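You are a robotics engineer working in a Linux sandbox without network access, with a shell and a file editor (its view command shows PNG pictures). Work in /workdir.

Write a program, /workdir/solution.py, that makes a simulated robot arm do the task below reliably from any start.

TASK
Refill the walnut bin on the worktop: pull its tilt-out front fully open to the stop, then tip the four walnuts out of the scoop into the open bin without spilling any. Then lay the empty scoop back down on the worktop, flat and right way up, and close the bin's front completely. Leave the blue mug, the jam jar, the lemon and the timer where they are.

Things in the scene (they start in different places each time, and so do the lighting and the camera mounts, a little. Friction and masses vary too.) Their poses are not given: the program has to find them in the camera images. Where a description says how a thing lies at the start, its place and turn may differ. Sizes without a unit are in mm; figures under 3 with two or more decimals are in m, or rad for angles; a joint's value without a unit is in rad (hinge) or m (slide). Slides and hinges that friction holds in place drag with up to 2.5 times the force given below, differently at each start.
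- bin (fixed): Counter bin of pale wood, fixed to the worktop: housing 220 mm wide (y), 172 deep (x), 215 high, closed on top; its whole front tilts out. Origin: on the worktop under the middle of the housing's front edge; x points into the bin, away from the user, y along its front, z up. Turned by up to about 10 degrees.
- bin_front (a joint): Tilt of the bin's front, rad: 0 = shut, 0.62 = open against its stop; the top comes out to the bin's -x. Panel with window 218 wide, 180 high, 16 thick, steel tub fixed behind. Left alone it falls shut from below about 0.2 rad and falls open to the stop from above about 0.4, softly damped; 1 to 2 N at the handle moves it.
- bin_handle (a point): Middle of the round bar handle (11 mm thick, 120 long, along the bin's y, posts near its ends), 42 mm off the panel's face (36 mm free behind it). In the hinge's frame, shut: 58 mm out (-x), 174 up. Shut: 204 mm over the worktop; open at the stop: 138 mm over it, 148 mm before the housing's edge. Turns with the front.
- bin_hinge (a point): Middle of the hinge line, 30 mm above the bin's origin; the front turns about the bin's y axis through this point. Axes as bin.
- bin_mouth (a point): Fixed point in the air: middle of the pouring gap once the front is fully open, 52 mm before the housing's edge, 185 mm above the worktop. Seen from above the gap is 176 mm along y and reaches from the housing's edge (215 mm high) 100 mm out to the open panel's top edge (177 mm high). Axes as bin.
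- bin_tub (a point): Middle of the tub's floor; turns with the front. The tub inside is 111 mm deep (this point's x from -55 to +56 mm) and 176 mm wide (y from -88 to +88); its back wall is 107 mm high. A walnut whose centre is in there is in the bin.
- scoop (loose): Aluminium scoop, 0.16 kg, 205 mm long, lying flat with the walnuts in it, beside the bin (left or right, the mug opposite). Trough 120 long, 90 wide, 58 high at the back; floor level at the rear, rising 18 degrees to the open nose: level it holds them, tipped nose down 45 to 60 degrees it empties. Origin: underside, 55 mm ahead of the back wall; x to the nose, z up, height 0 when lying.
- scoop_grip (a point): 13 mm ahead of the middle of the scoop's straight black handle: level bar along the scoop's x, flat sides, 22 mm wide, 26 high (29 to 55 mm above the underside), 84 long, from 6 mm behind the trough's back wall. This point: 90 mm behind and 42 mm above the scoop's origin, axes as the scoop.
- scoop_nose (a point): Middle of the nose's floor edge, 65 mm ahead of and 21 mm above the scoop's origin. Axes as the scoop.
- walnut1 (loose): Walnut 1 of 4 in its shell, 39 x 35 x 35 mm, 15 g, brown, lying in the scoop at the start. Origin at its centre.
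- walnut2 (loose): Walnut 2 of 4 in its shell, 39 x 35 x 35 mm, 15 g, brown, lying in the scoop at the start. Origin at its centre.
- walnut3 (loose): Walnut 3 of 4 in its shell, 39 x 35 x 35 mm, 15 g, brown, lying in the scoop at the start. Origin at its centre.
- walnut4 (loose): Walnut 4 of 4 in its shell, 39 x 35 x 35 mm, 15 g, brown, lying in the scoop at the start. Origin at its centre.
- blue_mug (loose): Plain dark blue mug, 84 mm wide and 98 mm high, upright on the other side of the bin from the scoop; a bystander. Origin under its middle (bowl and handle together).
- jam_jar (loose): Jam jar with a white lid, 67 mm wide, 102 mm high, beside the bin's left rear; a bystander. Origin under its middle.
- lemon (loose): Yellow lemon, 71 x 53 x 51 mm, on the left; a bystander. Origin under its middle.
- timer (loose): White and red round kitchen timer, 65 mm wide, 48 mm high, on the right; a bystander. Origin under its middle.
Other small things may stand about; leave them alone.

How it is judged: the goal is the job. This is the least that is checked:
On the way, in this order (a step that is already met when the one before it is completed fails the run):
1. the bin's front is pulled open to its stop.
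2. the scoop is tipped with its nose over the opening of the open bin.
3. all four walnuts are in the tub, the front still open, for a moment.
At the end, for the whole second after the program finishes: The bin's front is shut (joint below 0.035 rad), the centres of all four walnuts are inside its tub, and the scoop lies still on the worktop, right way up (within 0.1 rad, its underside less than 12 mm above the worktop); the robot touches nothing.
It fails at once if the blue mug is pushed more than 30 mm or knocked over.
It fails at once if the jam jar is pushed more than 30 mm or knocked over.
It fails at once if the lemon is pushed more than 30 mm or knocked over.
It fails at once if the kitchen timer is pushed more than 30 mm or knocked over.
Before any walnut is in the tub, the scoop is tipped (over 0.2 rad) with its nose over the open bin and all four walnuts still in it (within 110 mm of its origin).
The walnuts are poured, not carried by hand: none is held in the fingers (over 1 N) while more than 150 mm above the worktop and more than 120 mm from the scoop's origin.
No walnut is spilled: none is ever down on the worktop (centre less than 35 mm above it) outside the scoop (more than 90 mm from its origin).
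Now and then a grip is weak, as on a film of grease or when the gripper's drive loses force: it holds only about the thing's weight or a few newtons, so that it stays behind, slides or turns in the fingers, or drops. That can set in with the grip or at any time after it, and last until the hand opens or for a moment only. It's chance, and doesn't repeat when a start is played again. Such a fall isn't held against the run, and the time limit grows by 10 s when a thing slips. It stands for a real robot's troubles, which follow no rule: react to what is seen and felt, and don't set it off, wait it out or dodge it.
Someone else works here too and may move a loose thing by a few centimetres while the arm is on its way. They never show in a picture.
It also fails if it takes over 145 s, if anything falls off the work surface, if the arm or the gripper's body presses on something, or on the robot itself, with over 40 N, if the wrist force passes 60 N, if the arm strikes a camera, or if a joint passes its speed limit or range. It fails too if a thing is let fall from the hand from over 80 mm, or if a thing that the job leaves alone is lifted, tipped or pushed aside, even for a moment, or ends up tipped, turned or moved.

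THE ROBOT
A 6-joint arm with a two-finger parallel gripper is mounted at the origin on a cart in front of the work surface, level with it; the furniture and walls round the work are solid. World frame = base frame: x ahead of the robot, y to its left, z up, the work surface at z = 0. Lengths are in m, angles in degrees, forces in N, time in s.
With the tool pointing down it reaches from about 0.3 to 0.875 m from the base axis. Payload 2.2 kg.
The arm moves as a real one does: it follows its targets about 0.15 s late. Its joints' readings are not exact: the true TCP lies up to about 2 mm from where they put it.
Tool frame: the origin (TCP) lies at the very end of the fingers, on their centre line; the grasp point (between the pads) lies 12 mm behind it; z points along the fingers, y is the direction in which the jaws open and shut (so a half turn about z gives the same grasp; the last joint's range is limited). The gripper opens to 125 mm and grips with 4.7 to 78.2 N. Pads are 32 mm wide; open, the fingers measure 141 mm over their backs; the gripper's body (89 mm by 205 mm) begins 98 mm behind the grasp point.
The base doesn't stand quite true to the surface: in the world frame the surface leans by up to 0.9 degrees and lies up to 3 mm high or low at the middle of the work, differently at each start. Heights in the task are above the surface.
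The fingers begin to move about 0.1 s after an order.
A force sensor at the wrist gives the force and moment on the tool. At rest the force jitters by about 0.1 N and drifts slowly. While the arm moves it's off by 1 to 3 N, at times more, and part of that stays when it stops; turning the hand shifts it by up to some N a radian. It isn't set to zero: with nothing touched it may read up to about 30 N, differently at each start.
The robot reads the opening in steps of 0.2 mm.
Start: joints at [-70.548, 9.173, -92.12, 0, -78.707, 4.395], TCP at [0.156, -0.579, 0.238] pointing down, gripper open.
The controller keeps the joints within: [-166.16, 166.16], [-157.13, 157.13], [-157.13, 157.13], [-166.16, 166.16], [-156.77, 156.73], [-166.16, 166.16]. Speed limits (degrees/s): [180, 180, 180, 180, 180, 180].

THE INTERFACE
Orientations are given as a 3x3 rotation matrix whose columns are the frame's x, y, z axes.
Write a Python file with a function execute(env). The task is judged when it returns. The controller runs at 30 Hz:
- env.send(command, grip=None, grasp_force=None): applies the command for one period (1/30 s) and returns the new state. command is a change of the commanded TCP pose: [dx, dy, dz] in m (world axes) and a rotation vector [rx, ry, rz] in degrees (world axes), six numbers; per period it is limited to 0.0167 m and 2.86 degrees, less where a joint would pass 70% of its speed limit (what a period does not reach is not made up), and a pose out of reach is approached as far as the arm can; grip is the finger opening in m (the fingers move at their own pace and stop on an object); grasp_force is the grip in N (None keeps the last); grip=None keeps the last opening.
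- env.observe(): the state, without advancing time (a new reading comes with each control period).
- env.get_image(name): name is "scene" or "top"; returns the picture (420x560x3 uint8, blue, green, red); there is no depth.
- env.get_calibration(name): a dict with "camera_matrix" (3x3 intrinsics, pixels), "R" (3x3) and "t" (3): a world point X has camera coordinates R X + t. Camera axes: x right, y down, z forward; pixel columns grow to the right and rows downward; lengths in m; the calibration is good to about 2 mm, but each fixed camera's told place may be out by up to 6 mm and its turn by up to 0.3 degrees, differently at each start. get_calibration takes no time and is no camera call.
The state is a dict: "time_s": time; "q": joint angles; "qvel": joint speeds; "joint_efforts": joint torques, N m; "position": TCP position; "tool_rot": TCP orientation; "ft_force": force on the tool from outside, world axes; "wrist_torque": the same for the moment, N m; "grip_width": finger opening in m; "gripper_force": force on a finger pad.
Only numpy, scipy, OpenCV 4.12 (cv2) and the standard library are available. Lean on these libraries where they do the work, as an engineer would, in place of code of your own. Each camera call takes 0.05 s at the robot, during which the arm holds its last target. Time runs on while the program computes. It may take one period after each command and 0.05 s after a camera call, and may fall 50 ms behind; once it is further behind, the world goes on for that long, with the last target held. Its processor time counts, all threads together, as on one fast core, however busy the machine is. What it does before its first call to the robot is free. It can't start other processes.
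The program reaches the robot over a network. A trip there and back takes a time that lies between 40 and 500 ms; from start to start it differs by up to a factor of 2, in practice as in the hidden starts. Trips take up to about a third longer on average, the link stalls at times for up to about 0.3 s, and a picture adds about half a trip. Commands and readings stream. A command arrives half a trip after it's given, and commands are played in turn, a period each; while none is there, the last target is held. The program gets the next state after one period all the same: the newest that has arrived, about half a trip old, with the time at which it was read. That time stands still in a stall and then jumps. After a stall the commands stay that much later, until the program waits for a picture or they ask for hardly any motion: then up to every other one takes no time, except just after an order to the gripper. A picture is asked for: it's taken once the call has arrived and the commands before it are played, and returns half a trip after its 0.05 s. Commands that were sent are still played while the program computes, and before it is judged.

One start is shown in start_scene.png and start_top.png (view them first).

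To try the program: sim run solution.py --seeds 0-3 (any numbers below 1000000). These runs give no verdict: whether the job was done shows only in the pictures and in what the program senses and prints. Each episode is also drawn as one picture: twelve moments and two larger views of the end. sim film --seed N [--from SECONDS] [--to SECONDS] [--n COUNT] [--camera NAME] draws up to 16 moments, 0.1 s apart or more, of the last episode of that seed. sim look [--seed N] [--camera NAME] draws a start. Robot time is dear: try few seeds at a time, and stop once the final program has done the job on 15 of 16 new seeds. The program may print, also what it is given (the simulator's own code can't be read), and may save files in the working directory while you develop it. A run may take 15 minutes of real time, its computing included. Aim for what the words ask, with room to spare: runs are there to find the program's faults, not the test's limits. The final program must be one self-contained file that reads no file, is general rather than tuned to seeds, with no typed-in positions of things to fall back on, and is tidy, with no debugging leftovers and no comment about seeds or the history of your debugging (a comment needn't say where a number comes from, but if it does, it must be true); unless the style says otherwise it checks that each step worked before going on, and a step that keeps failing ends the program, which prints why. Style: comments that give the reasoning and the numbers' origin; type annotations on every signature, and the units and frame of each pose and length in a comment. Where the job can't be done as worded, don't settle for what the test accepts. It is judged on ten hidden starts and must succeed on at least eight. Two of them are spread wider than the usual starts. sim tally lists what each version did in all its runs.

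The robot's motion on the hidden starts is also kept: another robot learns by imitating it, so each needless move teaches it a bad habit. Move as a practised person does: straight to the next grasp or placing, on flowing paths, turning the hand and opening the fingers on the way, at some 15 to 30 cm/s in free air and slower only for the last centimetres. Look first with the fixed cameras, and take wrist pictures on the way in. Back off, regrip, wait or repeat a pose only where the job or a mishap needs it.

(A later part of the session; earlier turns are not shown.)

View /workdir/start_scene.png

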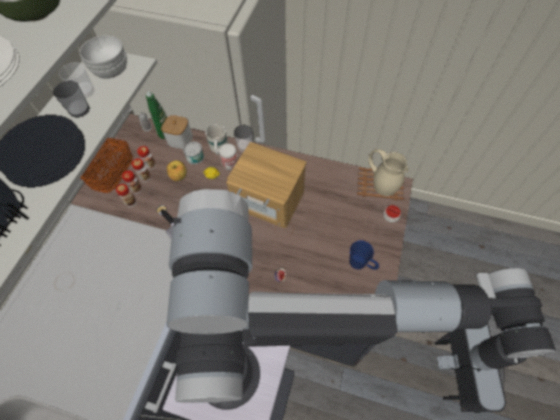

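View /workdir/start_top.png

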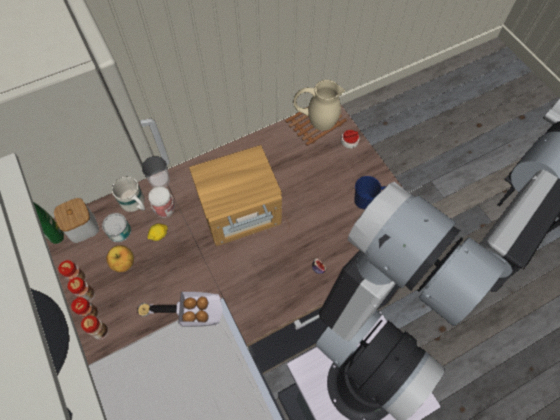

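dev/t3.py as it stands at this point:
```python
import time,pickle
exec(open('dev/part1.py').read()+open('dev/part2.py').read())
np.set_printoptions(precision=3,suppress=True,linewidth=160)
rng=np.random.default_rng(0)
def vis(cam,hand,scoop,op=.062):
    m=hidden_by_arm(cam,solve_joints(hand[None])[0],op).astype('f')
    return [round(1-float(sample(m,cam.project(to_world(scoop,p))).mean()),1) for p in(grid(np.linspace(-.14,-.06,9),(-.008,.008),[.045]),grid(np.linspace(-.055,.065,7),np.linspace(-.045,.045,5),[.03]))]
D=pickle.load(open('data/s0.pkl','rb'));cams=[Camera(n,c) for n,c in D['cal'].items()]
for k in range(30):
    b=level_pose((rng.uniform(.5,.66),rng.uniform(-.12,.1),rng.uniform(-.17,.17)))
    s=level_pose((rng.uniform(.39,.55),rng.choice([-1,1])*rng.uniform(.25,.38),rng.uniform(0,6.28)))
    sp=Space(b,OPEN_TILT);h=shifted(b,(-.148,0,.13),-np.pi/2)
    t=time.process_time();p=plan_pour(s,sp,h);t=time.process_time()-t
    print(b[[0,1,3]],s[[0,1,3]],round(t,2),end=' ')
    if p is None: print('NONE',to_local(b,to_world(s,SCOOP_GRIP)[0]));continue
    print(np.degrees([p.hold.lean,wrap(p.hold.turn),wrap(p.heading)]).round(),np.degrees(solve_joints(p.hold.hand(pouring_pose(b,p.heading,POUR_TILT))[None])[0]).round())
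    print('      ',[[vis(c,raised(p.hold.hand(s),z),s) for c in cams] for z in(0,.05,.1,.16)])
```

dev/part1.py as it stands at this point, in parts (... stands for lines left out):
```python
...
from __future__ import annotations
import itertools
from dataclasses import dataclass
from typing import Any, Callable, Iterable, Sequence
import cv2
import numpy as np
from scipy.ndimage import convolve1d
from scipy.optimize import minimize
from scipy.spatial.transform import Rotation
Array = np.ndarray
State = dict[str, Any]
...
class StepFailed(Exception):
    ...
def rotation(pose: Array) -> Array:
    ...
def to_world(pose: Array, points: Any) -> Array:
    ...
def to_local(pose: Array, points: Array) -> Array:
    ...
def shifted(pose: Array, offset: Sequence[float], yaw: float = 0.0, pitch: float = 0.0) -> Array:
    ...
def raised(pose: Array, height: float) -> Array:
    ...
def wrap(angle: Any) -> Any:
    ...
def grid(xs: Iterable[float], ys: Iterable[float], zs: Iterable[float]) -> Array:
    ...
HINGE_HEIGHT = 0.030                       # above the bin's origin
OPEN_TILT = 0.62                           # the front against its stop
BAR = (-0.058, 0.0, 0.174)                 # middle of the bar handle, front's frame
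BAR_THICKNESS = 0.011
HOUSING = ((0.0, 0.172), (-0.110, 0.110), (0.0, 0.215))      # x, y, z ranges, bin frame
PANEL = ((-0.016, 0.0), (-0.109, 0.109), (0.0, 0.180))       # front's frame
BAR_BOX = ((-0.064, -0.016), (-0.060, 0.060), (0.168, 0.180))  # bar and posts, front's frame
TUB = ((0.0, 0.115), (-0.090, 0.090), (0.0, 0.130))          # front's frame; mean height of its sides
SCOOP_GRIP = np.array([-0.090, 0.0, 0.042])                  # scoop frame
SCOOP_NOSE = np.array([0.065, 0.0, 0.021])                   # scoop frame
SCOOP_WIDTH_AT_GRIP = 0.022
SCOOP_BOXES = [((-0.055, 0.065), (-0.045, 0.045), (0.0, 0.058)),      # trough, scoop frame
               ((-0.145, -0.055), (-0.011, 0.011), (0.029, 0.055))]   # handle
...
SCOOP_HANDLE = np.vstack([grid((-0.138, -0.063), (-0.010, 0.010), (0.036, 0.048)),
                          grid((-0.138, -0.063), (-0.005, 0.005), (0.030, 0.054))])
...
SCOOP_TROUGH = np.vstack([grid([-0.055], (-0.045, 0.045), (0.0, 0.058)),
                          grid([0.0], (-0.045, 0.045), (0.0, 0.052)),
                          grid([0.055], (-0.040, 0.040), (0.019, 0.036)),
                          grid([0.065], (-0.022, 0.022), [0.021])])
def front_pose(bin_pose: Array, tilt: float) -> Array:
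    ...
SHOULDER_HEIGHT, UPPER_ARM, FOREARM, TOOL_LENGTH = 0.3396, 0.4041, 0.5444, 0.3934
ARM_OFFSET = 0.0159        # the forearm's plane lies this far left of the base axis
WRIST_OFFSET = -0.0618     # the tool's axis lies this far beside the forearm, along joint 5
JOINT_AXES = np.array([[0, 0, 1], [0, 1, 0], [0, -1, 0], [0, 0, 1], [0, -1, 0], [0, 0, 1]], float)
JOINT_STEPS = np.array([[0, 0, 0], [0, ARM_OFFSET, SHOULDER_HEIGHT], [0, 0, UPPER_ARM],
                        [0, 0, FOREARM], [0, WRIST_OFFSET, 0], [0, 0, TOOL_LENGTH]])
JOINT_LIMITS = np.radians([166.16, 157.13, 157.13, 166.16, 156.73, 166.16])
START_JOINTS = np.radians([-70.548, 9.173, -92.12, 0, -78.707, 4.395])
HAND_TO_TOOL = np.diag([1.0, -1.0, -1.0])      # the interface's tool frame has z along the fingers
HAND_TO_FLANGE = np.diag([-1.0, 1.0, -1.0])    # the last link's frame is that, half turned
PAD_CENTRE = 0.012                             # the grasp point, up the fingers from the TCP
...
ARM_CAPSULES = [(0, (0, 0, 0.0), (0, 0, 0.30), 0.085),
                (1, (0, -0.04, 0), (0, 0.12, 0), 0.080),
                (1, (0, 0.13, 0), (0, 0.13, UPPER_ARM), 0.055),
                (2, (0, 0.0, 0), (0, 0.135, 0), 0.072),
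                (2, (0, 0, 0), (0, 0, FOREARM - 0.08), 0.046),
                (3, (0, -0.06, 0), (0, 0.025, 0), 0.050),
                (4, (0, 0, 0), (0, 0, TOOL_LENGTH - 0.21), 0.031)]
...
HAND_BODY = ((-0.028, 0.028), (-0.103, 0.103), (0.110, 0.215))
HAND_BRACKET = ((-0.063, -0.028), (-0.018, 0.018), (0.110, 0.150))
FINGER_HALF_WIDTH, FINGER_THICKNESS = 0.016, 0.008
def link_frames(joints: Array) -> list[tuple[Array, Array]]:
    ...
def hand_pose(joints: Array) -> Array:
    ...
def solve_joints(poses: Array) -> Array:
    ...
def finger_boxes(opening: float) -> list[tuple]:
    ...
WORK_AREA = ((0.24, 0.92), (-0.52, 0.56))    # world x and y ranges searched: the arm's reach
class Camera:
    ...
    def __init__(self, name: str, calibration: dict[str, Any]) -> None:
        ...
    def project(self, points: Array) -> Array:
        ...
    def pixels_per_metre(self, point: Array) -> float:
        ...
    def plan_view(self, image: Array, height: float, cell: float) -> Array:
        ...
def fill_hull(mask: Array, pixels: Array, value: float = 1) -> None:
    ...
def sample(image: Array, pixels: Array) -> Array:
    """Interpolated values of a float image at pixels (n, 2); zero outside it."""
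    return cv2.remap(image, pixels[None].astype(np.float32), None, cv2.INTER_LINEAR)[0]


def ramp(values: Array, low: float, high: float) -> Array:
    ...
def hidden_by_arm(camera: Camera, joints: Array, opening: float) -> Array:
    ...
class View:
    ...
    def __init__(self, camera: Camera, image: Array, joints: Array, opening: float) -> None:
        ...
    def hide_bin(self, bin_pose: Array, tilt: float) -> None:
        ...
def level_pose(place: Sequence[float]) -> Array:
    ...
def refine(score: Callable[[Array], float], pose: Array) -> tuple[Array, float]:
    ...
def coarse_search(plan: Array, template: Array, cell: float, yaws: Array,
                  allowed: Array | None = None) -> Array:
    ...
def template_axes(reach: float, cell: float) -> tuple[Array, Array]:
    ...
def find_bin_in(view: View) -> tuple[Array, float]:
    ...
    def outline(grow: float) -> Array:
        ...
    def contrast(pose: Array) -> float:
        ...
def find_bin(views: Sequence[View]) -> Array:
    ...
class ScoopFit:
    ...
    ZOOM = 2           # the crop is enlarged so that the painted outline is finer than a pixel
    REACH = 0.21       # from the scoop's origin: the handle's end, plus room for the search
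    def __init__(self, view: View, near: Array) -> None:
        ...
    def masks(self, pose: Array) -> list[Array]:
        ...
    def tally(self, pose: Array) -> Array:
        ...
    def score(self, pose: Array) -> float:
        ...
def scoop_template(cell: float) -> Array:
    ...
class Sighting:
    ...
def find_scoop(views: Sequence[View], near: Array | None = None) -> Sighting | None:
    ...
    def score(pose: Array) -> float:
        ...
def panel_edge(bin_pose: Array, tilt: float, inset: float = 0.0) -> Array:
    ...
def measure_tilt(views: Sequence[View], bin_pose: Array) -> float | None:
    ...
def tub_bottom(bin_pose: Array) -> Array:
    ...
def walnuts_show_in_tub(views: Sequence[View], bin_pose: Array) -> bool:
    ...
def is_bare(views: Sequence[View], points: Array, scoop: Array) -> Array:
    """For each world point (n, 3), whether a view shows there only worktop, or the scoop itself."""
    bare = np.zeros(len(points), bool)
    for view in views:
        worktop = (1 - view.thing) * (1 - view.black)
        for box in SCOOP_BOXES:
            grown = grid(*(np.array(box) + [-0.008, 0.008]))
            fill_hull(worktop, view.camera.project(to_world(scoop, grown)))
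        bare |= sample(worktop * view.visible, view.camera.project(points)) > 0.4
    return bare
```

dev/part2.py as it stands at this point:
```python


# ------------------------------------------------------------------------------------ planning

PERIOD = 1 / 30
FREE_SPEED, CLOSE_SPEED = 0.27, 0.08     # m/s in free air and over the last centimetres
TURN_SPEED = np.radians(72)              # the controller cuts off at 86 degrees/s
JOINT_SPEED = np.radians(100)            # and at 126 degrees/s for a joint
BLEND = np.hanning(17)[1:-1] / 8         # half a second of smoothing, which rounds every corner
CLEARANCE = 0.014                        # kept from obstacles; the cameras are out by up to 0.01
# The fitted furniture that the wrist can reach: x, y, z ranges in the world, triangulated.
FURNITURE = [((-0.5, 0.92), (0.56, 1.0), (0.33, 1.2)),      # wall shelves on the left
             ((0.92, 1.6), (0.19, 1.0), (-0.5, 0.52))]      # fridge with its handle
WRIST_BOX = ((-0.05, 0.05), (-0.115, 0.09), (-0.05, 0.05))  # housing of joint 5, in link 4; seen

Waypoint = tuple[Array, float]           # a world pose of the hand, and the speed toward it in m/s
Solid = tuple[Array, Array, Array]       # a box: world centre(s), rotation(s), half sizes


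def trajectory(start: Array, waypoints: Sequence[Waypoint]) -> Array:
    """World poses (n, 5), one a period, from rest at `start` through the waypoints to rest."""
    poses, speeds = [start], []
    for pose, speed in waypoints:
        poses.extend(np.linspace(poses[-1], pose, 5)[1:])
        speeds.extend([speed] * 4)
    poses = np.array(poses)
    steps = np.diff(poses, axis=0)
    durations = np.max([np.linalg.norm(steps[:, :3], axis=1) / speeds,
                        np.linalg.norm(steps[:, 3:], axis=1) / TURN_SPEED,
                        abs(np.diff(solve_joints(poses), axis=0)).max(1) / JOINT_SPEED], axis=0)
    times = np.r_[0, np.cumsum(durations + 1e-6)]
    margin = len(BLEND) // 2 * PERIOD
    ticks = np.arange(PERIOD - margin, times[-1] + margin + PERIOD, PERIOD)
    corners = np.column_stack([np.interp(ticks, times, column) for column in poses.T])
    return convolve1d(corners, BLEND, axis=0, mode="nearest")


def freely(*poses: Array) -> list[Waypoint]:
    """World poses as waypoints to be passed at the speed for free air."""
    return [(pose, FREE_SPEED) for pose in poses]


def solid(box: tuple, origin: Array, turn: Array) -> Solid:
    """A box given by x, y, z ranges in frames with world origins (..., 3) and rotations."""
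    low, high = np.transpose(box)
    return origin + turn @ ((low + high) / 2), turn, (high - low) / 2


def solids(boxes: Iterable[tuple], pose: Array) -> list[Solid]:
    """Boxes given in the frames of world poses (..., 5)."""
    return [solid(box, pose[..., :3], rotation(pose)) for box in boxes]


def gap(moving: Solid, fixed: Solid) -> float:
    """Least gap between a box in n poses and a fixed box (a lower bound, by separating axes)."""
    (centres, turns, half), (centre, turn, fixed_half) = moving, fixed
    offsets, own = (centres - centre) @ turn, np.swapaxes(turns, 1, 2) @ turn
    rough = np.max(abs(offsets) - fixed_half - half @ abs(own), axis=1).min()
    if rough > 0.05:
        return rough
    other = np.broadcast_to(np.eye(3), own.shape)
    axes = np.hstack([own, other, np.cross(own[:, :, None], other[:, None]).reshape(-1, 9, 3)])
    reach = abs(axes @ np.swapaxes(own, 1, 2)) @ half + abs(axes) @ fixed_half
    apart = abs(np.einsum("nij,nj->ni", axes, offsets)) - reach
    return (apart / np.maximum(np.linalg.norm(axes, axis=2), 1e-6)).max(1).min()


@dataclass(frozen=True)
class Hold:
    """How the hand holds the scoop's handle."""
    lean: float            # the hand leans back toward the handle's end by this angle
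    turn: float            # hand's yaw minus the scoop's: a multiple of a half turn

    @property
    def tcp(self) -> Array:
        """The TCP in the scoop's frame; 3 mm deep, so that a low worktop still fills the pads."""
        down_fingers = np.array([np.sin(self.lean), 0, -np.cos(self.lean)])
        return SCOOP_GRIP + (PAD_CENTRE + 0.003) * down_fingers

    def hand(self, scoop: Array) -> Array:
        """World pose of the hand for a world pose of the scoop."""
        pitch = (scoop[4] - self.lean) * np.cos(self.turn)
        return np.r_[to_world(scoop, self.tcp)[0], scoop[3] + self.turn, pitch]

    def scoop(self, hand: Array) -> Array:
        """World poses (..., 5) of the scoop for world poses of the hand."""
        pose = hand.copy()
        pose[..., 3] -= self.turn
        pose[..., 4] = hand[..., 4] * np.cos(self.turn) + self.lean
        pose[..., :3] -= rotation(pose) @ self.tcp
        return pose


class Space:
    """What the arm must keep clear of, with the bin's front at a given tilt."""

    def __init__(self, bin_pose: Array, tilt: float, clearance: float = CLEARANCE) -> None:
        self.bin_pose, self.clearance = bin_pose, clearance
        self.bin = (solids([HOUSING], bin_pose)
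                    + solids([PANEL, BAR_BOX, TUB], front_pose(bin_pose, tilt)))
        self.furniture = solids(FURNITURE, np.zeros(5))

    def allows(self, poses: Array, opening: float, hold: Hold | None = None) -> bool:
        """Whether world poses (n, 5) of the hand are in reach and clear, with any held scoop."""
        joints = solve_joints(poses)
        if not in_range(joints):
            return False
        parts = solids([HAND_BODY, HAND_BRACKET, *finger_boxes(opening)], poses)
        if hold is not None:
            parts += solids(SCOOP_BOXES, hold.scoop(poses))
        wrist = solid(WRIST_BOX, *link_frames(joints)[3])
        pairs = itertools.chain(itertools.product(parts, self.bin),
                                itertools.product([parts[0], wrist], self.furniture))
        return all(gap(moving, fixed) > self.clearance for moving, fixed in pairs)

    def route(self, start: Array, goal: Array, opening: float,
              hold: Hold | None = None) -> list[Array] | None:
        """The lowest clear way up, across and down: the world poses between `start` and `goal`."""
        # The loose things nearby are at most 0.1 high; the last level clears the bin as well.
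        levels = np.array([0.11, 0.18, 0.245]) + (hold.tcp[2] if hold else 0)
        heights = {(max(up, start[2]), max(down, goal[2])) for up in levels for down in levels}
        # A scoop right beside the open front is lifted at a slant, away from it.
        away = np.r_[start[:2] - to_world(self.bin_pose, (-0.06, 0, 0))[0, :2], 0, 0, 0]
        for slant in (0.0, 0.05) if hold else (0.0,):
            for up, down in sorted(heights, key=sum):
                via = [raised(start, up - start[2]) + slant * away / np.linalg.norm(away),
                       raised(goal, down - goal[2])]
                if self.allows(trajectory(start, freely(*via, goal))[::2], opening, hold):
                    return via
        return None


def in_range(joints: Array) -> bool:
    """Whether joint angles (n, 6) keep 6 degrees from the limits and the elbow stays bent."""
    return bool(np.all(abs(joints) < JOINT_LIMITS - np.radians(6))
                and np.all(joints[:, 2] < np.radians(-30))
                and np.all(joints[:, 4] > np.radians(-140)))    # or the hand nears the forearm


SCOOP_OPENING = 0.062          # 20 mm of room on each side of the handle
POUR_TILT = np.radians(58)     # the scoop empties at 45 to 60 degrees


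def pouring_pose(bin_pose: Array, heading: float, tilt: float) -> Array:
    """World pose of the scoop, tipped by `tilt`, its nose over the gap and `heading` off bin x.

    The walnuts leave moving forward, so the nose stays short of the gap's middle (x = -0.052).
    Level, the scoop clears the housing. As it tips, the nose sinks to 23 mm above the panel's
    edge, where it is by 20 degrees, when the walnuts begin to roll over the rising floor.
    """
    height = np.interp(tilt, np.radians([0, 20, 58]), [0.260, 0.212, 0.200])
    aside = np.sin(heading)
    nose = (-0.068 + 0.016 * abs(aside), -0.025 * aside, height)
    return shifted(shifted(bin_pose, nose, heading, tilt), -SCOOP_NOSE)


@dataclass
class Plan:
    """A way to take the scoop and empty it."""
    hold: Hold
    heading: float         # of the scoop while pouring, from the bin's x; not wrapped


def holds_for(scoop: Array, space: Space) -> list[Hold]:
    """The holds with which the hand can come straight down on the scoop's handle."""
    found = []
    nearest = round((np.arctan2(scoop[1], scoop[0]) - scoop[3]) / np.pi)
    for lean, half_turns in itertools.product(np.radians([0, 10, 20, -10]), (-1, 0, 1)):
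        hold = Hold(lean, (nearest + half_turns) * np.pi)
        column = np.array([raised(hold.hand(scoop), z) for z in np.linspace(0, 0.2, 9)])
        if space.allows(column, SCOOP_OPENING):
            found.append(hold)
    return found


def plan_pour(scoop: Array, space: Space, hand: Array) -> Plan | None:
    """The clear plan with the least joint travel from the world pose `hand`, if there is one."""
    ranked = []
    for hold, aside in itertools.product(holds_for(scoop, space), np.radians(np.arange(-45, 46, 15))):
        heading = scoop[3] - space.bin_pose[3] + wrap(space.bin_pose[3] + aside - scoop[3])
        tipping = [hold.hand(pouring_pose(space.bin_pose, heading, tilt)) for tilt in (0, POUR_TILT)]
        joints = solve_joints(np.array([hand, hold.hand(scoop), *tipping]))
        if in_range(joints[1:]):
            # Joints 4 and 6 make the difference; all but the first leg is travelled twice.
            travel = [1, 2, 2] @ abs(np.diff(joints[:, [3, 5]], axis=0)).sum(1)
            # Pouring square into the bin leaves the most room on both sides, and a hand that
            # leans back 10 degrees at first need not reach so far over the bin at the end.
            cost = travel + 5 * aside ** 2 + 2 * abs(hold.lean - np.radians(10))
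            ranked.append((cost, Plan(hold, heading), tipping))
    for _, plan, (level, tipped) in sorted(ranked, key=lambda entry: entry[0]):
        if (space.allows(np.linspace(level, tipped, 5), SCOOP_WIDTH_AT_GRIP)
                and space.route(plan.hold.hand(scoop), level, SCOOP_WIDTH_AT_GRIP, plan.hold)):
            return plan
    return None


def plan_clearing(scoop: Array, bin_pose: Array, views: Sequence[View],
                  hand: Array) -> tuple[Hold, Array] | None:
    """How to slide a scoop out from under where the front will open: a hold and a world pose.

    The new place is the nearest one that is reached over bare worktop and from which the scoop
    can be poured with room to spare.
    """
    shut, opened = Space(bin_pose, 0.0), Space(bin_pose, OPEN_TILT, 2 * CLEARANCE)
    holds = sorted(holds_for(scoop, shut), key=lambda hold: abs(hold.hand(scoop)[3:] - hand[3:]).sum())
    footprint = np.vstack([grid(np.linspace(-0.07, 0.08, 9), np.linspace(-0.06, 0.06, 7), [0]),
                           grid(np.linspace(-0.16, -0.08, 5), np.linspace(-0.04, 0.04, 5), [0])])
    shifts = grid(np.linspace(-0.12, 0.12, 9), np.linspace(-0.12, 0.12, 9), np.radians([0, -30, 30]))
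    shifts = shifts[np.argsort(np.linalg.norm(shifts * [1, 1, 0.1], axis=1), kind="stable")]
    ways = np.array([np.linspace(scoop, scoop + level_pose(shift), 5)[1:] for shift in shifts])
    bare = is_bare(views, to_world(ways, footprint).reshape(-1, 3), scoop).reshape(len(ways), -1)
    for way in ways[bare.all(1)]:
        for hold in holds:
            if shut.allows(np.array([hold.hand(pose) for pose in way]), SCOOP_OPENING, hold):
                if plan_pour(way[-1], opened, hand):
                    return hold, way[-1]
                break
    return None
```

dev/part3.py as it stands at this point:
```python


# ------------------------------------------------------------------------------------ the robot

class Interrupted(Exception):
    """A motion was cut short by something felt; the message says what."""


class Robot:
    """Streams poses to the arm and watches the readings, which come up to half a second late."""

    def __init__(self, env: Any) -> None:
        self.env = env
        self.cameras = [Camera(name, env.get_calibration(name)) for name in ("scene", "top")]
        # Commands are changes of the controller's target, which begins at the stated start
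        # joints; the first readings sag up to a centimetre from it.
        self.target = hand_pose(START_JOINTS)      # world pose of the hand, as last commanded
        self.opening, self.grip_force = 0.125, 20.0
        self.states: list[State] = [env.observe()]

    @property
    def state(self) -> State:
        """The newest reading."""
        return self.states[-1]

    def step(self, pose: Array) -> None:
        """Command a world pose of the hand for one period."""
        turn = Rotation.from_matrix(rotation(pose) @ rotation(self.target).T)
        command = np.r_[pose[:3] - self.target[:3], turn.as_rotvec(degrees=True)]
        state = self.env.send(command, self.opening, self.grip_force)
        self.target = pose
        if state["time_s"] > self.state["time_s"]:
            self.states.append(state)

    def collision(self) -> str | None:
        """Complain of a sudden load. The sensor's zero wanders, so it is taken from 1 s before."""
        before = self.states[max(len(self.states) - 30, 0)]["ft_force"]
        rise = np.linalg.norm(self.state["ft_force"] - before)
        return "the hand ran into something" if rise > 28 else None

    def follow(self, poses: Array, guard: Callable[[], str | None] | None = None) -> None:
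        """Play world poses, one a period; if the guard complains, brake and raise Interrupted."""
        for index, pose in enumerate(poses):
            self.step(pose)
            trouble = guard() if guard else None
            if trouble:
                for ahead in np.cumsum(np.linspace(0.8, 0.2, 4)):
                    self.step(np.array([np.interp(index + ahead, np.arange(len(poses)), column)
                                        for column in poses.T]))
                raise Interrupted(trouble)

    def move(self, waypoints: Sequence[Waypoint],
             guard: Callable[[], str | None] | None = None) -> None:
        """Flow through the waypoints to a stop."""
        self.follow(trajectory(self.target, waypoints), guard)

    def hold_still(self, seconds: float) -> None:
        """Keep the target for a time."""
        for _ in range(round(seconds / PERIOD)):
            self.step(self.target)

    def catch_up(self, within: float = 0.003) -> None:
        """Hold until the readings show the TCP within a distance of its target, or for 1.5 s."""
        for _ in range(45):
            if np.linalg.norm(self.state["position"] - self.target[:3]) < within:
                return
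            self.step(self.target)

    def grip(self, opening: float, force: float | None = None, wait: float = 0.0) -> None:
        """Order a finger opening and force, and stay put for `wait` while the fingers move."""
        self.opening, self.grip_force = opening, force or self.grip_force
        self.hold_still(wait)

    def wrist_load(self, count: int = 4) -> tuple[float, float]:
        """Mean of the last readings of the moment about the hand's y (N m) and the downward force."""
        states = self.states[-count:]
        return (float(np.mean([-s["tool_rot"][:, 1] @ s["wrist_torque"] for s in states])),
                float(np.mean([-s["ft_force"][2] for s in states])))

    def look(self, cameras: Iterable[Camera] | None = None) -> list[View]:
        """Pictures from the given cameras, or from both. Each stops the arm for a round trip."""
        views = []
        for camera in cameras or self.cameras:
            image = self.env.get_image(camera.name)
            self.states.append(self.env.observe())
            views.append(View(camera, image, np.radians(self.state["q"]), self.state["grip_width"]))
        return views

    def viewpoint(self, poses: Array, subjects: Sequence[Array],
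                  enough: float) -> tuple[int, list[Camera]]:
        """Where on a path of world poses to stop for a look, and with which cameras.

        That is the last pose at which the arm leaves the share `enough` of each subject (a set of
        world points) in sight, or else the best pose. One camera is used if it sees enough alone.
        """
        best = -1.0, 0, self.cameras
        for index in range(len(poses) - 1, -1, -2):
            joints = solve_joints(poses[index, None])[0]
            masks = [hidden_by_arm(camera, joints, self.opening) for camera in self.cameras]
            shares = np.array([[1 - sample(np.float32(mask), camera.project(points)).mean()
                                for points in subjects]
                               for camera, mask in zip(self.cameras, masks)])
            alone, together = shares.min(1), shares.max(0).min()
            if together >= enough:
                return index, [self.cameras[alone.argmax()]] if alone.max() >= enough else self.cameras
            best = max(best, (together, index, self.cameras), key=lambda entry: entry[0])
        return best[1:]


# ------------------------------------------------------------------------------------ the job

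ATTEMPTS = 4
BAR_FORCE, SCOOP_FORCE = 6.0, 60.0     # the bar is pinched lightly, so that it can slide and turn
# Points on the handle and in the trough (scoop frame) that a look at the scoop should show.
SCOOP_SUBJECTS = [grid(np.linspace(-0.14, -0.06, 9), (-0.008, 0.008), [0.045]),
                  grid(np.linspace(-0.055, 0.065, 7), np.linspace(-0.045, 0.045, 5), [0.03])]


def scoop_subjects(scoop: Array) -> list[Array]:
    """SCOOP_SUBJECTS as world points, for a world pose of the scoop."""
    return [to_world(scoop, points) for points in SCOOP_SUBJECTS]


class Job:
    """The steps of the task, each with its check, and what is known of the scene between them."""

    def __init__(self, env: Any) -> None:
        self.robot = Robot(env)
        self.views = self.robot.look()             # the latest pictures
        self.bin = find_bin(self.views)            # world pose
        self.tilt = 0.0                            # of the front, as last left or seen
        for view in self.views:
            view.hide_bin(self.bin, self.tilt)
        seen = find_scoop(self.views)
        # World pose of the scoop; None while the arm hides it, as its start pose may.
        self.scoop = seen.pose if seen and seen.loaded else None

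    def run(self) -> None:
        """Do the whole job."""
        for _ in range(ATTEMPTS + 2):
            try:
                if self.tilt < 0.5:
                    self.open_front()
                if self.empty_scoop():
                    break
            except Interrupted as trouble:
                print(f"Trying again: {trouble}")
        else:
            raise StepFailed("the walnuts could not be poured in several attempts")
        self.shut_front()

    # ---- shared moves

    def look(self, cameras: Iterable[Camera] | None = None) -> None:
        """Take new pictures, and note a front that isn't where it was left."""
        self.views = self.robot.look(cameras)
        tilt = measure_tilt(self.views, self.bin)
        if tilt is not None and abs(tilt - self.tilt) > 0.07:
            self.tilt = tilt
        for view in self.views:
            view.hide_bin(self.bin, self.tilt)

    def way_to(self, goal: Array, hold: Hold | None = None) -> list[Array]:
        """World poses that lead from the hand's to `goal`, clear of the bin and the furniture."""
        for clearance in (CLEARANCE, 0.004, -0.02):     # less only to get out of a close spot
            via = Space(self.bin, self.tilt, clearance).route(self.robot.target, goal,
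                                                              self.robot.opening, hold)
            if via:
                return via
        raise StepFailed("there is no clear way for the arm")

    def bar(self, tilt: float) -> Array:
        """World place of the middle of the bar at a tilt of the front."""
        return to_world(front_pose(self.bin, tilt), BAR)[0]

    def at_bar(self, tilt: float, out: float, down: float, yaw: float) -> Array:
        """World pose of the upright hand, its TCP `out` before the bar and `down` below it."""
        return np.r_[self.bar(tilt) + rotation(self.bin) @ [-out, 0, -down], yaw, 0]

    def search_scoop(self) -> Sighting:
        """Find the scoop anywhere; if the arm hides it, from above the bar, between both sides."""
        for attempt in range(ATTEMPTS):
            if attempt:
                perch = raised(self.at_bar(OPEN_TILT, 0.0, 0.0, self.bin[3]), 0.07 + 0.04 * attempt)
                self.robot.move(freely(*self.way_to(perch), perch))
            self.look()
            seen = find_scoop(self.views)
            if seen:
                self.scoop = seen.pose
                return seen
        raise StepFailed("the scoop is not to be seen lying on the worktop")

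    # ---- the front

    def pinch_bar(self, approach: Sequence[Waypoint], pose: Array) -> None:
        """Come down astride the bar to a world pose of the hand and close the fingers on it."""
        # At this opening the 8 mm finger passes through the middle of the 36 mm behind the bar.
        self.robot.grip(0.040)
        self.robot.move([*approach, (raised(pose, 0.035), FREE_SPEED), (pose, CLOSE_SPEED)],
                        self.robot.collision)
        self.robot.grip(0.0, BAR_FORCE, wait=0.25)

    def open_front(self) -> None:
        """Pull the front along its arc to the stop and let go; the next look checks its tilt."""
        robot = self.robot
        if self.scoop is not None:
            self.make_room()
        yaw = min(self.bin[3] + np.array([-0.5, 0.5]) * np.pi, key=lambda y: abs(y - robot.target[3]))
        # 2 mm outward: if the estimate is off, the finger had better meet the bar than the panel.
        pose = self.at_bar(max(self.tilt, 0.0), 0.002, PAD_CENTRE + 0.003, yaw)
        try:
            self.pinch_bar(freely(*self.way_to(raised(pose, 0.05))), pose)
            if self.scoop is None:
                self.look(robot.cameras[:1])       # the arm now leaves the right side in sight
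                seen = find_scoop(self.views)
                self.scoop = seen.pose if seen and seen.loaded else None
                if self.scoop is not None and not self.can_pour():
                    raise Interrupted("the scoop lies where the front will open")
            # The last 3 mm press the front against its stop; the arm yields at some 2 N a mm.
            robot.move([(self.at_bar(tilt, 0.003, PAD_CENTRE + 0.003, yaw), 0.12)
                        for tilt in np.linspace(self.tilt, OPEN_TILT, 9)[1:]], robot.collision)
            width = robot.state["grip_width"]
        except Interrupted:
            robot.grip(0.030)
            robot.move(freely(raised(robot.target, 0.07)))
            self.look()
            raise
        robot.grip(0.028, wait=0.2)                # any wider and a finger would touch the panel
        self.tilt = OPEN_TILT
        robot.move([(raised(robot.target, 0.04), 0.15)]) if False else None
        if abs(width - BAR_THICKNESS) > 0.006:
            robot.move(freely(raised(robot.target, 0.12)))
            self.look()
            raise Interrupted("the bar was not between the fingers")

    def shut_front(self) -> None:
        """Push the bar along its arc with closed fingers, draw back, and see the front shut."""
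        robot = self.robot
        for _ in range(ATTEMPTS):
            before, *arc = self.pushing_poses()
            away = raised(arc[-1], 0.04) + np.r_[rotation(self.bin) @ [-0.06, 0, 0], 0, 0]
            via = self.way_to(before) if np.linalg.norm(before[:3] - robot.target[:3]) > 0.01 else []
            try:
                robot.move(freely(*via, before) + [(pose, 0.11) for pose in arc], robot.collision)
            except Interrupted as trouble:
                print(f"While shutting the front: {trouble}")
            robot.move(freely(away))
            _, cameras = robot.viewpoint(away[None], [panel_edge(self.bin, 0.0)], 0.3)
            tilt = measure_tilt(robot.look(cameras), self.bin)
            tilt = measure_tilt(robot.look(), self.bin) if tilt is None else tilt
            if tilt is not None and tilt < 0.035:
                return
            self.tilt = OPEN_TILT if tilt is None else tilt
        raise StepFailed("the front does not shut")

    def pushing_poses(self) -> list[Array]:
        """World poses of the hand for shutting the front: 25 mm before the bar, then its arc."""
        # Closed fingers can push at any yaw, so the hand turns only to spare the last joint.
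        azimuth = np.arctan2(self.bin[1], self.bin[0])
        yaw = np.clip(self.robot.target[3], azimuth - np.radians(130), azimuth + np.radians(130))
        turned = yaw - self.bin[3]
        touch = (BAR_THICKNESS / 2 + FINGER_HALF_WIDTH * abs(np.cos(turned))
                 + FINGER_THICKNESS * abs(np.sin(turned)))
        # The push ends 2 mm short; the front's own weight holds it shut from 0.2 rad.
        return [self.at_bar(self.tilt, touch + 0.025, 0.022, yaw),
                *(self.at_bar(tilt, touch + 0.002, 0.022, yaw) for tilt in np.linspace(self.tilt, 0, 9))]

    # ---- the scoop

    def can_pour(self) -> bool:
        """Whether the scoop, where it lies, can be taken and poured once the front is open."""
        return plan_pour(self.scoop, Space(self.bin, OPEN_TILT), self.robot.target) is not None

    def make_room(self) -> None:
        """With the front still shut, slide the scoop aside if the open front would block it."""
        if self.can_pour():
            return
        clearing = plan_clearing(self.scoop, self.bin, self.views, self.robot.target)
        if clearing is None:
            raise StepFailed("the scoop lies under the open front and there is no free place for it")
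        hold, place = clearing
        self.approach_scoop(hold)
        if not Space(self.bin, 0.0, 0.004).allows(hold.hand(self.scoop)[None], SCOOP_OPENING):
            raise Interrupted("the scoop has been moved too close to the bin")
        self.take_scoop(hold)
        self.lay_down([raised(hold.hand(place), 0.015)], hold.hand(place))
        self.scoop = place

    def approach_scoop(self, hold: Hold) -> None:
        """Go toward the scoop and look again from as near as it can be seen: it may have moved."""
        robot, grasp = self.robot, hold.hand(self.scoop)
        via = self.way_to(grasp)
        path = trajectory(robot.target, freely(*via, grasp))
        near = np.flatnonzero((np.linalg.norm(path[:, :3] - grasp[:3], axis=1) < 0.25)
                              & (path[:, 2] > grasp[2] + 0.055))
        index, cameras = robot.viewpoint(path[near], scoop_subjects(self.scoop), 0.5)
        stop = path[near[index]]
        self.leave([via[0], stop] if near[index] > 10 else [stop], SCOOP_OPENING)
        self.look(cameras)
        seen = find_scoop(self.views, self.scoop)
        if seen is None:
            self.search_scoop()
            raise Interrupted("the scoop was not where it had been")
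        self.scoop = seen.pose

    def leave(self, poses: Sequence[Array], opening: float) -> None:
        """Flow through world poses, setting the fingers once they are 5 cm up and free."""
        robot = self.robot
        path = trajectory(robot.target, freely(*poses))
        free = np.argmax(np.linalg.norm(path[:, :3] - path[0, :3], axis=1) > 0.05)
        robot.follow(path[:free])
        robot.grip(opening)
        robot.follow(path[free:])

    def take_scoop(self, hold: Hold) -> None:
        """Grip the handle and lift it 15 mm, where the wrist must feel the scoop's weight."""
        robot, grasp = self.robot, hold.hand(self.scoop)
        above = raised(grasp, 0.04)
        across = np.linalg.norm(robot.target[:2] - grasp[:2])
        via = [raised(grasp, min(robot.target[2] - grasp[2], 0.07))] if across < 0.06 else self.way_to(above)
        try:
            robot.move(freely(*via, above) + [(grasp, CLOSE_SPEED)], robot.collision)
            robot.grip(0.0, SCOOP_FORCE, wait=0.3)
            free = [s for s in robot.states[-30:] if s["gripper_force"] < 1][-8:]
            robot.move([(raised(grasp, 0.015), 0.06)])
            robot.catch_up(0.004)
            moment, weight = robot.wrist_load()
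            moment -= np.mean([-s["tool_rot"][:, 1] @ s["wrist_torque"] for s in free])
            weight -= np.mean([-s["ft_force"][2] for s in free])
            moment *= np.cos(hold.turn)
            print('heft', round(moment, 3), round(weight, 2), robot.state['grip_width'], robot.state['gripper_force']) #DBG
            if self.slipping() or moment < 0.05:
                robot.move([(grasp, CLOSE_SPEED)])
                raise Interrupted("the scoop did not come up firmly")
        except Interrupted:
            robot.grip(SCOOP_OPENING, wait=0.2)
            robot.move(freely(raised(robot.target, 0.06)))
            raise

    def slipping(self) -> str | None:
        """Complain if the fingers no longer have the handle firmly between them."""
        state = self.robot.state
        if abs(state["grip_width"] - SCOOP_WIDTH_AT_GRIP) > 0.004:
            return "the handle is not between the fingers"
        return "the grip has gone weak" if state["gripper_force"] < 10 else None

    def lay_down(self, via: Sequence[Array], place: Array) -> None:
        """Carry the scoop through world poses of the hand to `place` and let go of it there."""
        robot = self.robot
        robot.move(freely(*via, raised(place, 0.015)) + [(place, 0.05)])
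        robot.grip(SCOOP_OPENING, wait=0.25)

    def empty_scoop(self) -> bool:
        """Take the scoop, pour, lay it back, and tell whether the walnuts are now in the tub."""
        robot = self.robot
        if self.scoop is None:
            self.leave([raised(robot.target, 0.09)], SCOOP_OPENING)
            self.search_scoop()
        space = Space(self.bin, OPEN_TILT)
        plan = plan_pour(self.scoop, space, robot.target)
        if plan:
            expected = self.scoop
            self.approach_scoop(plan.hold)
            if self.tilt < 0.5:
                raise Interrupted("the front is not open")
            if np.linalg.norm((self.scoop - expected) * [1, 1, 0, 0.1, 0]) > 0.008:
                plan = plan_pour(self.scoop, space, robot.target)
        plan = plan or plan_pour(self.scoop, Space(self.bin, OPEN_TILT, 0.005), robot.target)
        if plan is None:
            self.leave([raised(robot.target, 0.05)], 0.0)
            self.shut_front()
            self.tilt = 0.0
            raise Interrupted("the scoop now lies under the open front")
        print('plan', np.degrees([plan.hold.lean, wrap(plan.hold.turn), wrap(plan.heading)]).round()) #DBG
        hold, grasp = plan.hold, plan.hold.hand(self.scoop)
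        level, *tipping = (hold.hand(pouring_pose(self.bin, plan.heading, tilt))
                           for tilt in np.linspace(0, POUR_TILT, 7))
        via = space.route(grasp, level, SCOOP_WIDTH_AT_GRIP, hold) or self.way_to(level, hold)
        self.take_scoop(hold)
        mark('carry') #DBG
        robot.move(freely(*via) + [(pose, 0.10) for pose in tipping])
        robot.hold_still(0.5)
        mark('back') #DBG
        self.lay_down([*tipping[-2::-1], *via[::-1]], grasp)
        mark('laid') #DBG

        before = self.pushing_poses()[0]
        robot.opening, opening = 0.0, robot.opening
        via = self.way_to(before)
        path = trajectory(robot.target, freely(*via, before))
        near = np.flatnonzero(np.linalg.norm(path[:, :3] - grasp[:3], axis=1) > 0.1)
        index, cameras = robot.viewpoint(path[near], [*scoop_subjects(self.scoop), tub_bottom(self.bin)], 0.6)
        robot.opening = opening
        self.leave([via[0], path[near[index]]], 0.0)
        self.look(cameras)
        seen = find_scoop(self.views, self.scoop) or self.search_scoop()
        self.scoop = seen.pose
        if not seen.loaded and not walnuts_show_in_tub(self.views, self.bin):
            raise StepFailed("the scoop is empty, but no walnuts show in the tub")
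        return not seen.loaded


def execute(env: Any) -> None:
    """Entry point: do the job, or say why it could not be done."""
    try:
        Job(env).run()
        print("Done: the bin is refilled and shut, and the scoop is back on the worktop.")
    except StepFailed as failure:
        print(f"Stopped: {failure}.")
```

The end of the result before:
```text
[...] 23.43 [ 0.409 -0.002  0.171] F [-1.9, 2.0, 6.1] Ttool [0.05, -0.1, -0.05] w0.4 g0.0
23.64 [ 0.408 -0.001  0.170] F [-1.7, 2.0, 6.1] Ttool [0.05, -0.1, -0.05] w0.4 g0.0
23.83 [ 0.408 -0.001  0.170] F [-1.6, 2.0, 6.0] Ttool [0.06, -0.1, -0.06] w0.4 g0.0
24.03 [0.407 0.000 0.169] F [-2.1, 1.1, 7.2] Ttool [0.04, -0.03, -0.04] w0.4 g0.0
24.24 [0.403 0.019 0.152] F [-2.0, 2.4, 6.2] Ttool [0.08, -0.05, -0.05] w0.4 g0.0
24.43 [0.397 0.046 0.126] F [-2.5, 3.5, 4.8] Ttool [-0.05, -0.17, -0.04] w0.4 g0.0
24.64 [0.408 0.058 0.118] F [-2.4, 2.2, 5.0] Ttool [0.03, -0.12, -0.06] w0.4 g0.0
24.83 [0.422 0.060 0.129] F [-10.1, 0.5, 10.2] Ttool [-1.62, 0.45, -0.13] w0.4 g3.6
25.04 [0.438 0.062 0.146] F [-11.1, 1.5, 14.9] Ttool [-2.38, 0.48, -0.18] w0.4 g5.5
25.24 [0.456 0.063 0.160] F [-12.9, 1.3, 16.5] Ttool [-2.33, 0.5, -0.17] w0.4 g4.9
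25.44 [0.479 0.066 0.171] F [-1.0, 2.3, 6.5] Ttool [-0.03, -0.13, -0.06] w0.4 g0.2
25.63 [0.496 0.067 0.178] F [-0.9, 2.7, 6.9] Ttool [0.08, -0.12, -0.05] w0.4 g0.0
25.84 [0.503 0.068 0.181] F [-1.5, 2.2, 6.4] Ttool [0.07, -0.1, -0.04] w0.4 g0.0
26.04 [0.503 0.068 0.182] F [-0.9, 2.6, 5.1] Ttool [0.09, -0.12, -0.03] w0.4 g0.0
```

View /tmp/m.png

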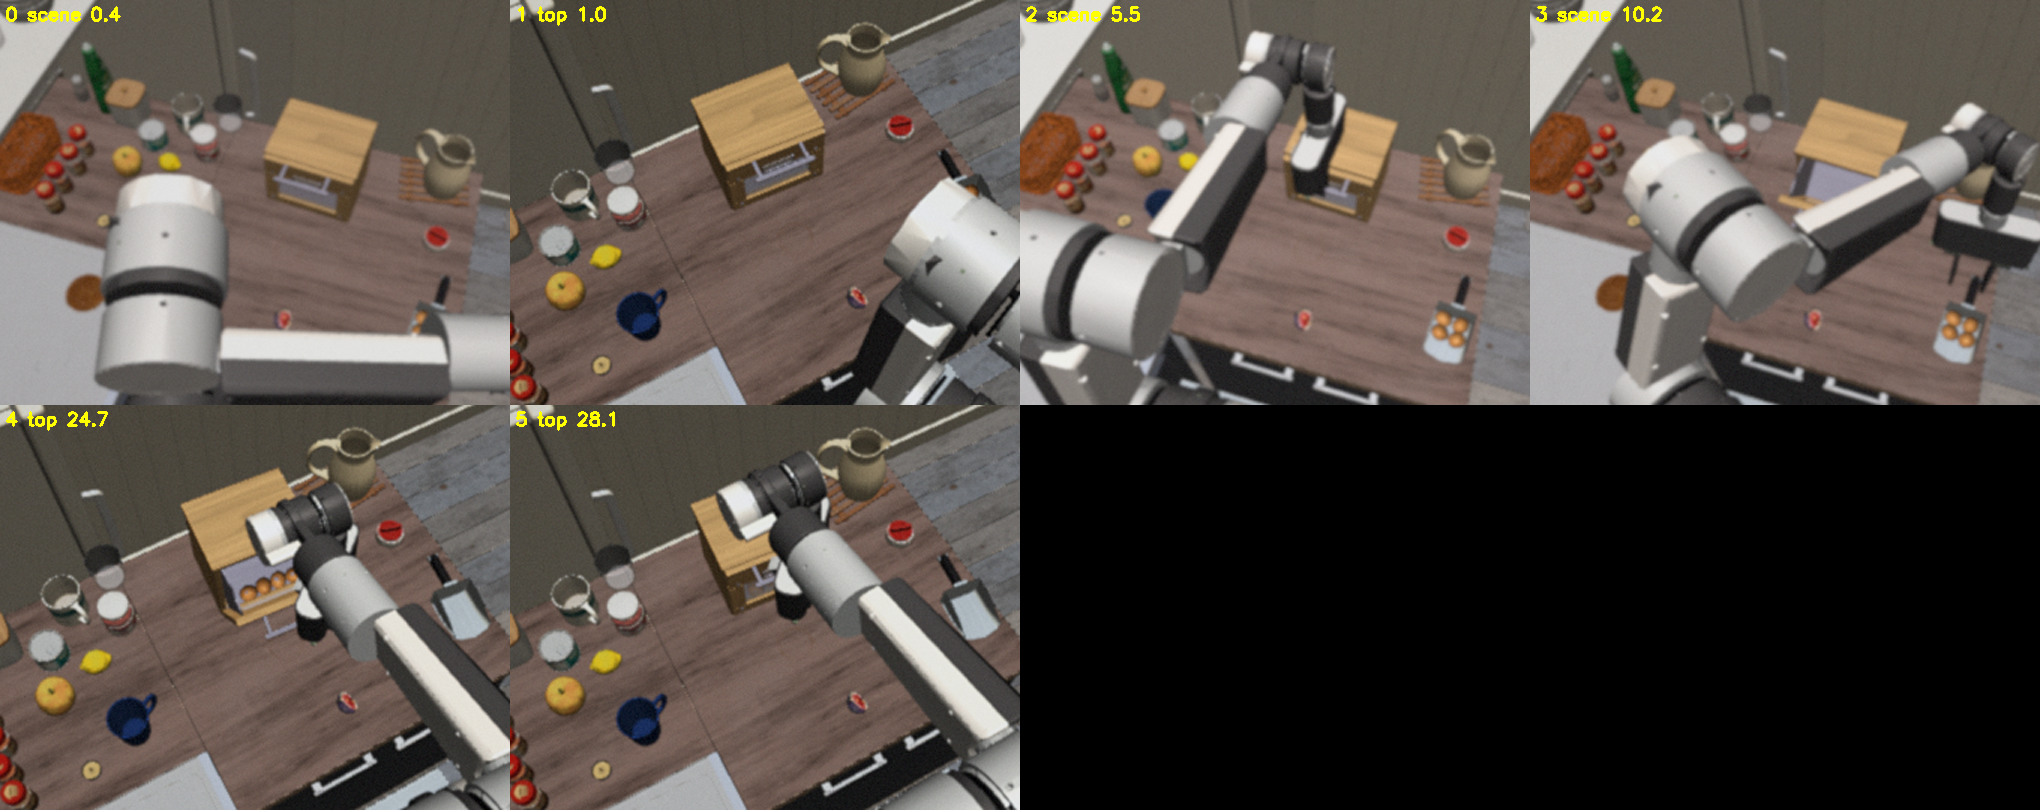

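```bash
cd /workdir; python3 - <<'E'
s=open('dev/part1.py').read()
s=s.replace('''at pixels (n, 2); zero outside it."""
    return cv2.remap(image, pixels[None].astype(np.float32), None, cv2.INTER_LINEAR)[0]''','''at pixels (n, 2) or (m, n, 2); zero outside it."""
    rows = pixels.reshape((-1,) + pixels.shape[-2:]).astype(np.float32)
    return cv2.remap(image, rows, None, cv2.INTER_LINEAR).reshape(pixels.shape[:-1] + image.shape[2:])''')
s=s.replace("For each world point (n, 3), whether","For each world point (m, n, 3), whether").replace("np.zeros(len(points), bool)","np.zeros(points.shape[:-1], bool)")
open('dev/part1.py','w').write(s)
s=open('dev/part2.py').read()
s=s.replace("to_world(ways, footprint).reshape(-1, 3), scoop).reshape(len(ways), -1)","to_world(ways, footprint).reshape(len(ways), -1, 3), scoop)")
open('dev/part2.py','w').write(s)
s=open('dev/part3.py').read()
a=s.index("        # The push ends 2 mm short");b=s.index("    # ---- the scoop")
s=s[:a]+'''        # Early on the bar moves more up than in, and pad friction would lock it unless the fingers
        # rise faster than it does. The push ends 2 mm short: the front's weight holds it shut.
        depths = np.interp(np.arange(9), [0, 4], [0.027, 0.014])
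        return [self.at_bar(self.tilt, touch + 0.018, 0.043, yaw),
                *(self.at_bar(tilt, touch + 0.002, depth, yaw)
                  for tilt, depth in zip(np.linspace(self.tilt, 0, 9), depths))]

'''+s[b:]
s=s.replace("robot.viewpoint(path[near], scoop_subjects(self.scoop), 0.5)","robot.viewpoint(path[near], [*scoop_subjects(self.scoop), panel_edge(self.bin, self.tilt)], 0.5)")
s=s.replace("        robot.move([(raised(robot.target, 0.04), 0.15)]) if False else None\n","")
open('dev/part3.py','w').write(s)
E
cat dev/part[123].py dev/wrapper.py > dev/try.py; sim run dev/try.py --seeds 3,1,2,4,6,7,9,10 | grep -v drawn
```

```text
seed 3: ran (2.75 s, 0.14 s of it while the program computed)
  peaks (forces smoothed over 0.04 s; joint_speed as a share of its limit): {'wrist_N': 0.83, 'joint_speed': 0.0}
  printed:
    key 245832
    scoop ['scene', 'top'] [0.511  0.2435 1.0546] [0.74 0.93] [1. 1.] 0.251
    Stopped: the scoop lies under the open front and there is no free place for it.
seed 1: ran (29.4 s, 0.33 s of it while the program computed)
  peaks (forces smoothed over 0.04 s; joint_speed as a share of its limit): {'wrist_N': 10.76, 'joint_speed': 0.54}
  printed:
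    key 257669
    scoop ['scene', 'top'] [0.5225 0.2962 0.142 ] [0.81 0.95] [1. 1.] 0.264
    tilt 0.6 0.55
    scoop ['top'] [0.5221 0.2969 0.1518] [0.81 0.94] [1.   0.56] 0.29
    plan [  0.   0. -15.]
    heft 0.166 2.43 0.021866999999999998 59.870320558547974
    tilt 0.6 0.5
    scoop ['scene', 'top'] [0.5229 0.3004 0.1451] [0.79 0.95] [1. 1.] 0.0
    tub 0.17 45
    tilt -0.01 0.8
    Done: the bin is refilled and shut, and the scoop is back on the worktop.
seed 2: ran (28.44 s, 0.23 s of it while the program computed)
  peaks (forces smoothed over 0.04 s; joint_speed as a share of its limit): {'wrist_N': 6.85, 'joint_speed': 0.45}
  printed:
    key 256210
    scoop ['scene', 'top'] [ 0.523   0.3633 -0.0612] [0.78 0.97] [1. 1.] 0.262
    tilt 0.61 0.77
    scoop ['top'] [ 0.5211  0.3645 -0.0474] [0.79 0.93] [1.   0.64] 0.312
    plan [0. 0. 0.]
    heft 0.146 1.29 0.021866999999999998 59.62240219116211
    tilt 0.61 0.08
    scoop ['scene'] [ 0.5264  0.3709 -0.0441] [0.6  0.93] [1. 1.] 0.0
    tub 0.15 45
    tilt 0.0 0.71
    Done: the bin is refilled and shut, and the scoop is back on the worktop.
seed 4: ran (23.66 s, 0.29 s of it while the program computed)
  peaks (forces smoothed over 0.04 s; joint_speed as a share of its limit): {'wrist_N': 18.88, 'joint_speed': 0.41}
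  printed:
    key 264563
    scoop ['scene', 'top'] [ 0.5459  0.3229 -0.0374] [0.74 0.95] [1. 1.] 0.269
    tilt 0.6 0.52
    scoop ['scene', 'top'] [ 0.5431  0.3234 -0.0392] [0.63 0.91] [1.   0.64] 0.333
    plan [0. 0. 0.]
    heft 0.174 1.54 0.02167 59.99320149421692
    tilt 0.59 0.12
    scoop ['scene', 'top'] [ 0.547   0.3228 -0.0513] [0.76 0.95] [1. 1.] 0.0
    tub 0.06 62
    Stopped: the scoop is empty, but no walnuts show in the tub.
seed 6: stopped at 8.37 s: the force at the wrist passed 60 N (8.37 s, 0.1 s of it while the program computed)
  peaks (forces smoothed over 0.04 s; joint_speed as a share of its limit): {'wrist_N': 62.05, 'joint_speed': 0.67}
  printed:
    key 215265
    scoop ['scene', 'top'] [ 0.4992 -0.2572 -0.2683] [0.64 0.96] [0.84 1.  ] 0.167
seed 7: ran (2.48 s, 0.25 s of it while the program computed)
  peaks (forces smoothed over 0.04 s; joint_speed as a share of its limit): {'wrist_N': 0.8, 'joint_speed': 0.0}
  printed:
    key 259783
    scoop ['scene', 'top'] [0.543  0.3188 0.4315] [0.76 0.96] [1. 1.] 0.269
    Stopped: the scoop lies under the open front and there is no free place for it.
seed 9: ran (27.48 s, 0.28 s of it while the program computed)
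  peaks (forces smoothed over 0.04 s; joint_speed as a share of its limit): {'wrist_N': 5.7, 'joint_speed': 0.44}
  printed:
    key 231269
    scoop ['scene', 'top'] [ 0.5251 -0.3806 -1.6334] [0.65 0.92] [1. 1.] 0.215
    tilt 0.6 0.87
    scoop ['scene', 'top'] [ 0.5258 -0.3823 -1.6287] [0.73 0.89] [0.55 0.94] 0.215
    plan [0. 0. 0.]
    heft 0.132 1.77 0.021866999999999998 59.96794581413269
    tilt 0.6 0.88
    scoop ['top'] [ 0.5282 -0.3832 -1.6214] [0.7  0.96] [1. 1.] 0.0
    tub 0.21 46
    tilt -0.01 0.88
    Done: the bin is refilled and shut, and the scoop is back on the worktop.
seed 10: ran (26.4 s, 0.45 s of it while the program computed)
  peaks (forces smoothed over 0.04 s; joint_speed as a share of its limit): {'wrist_N': 5.59, 'joint_speed': 0.38}
  printed:
    key 255034
    scoop ['scene', 'top'] [0.5272 0.3384 1.2046] [0.65 0.96] [1. 1.] 0.228
    tilt 0.6 0.58
    scoop ['scene', 'top'] [0.5273 0.3419 1.2021] [0.37 0.93] [0.73 0.6 ] 0.181
    plan [   0. -180.   30.]
    heft 0.15 1.94 0.02167 59.830268025398254
    tilt 0.61 0.57
    scoop ['scene', 'top'] [0.5292 0.3378 1.1937] [0.67 0.97] [1. 1.] 0.0
    tub 0.04 43
    Stopped: the scoop is empty, but no walnuts show in the tub.
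8 run
```

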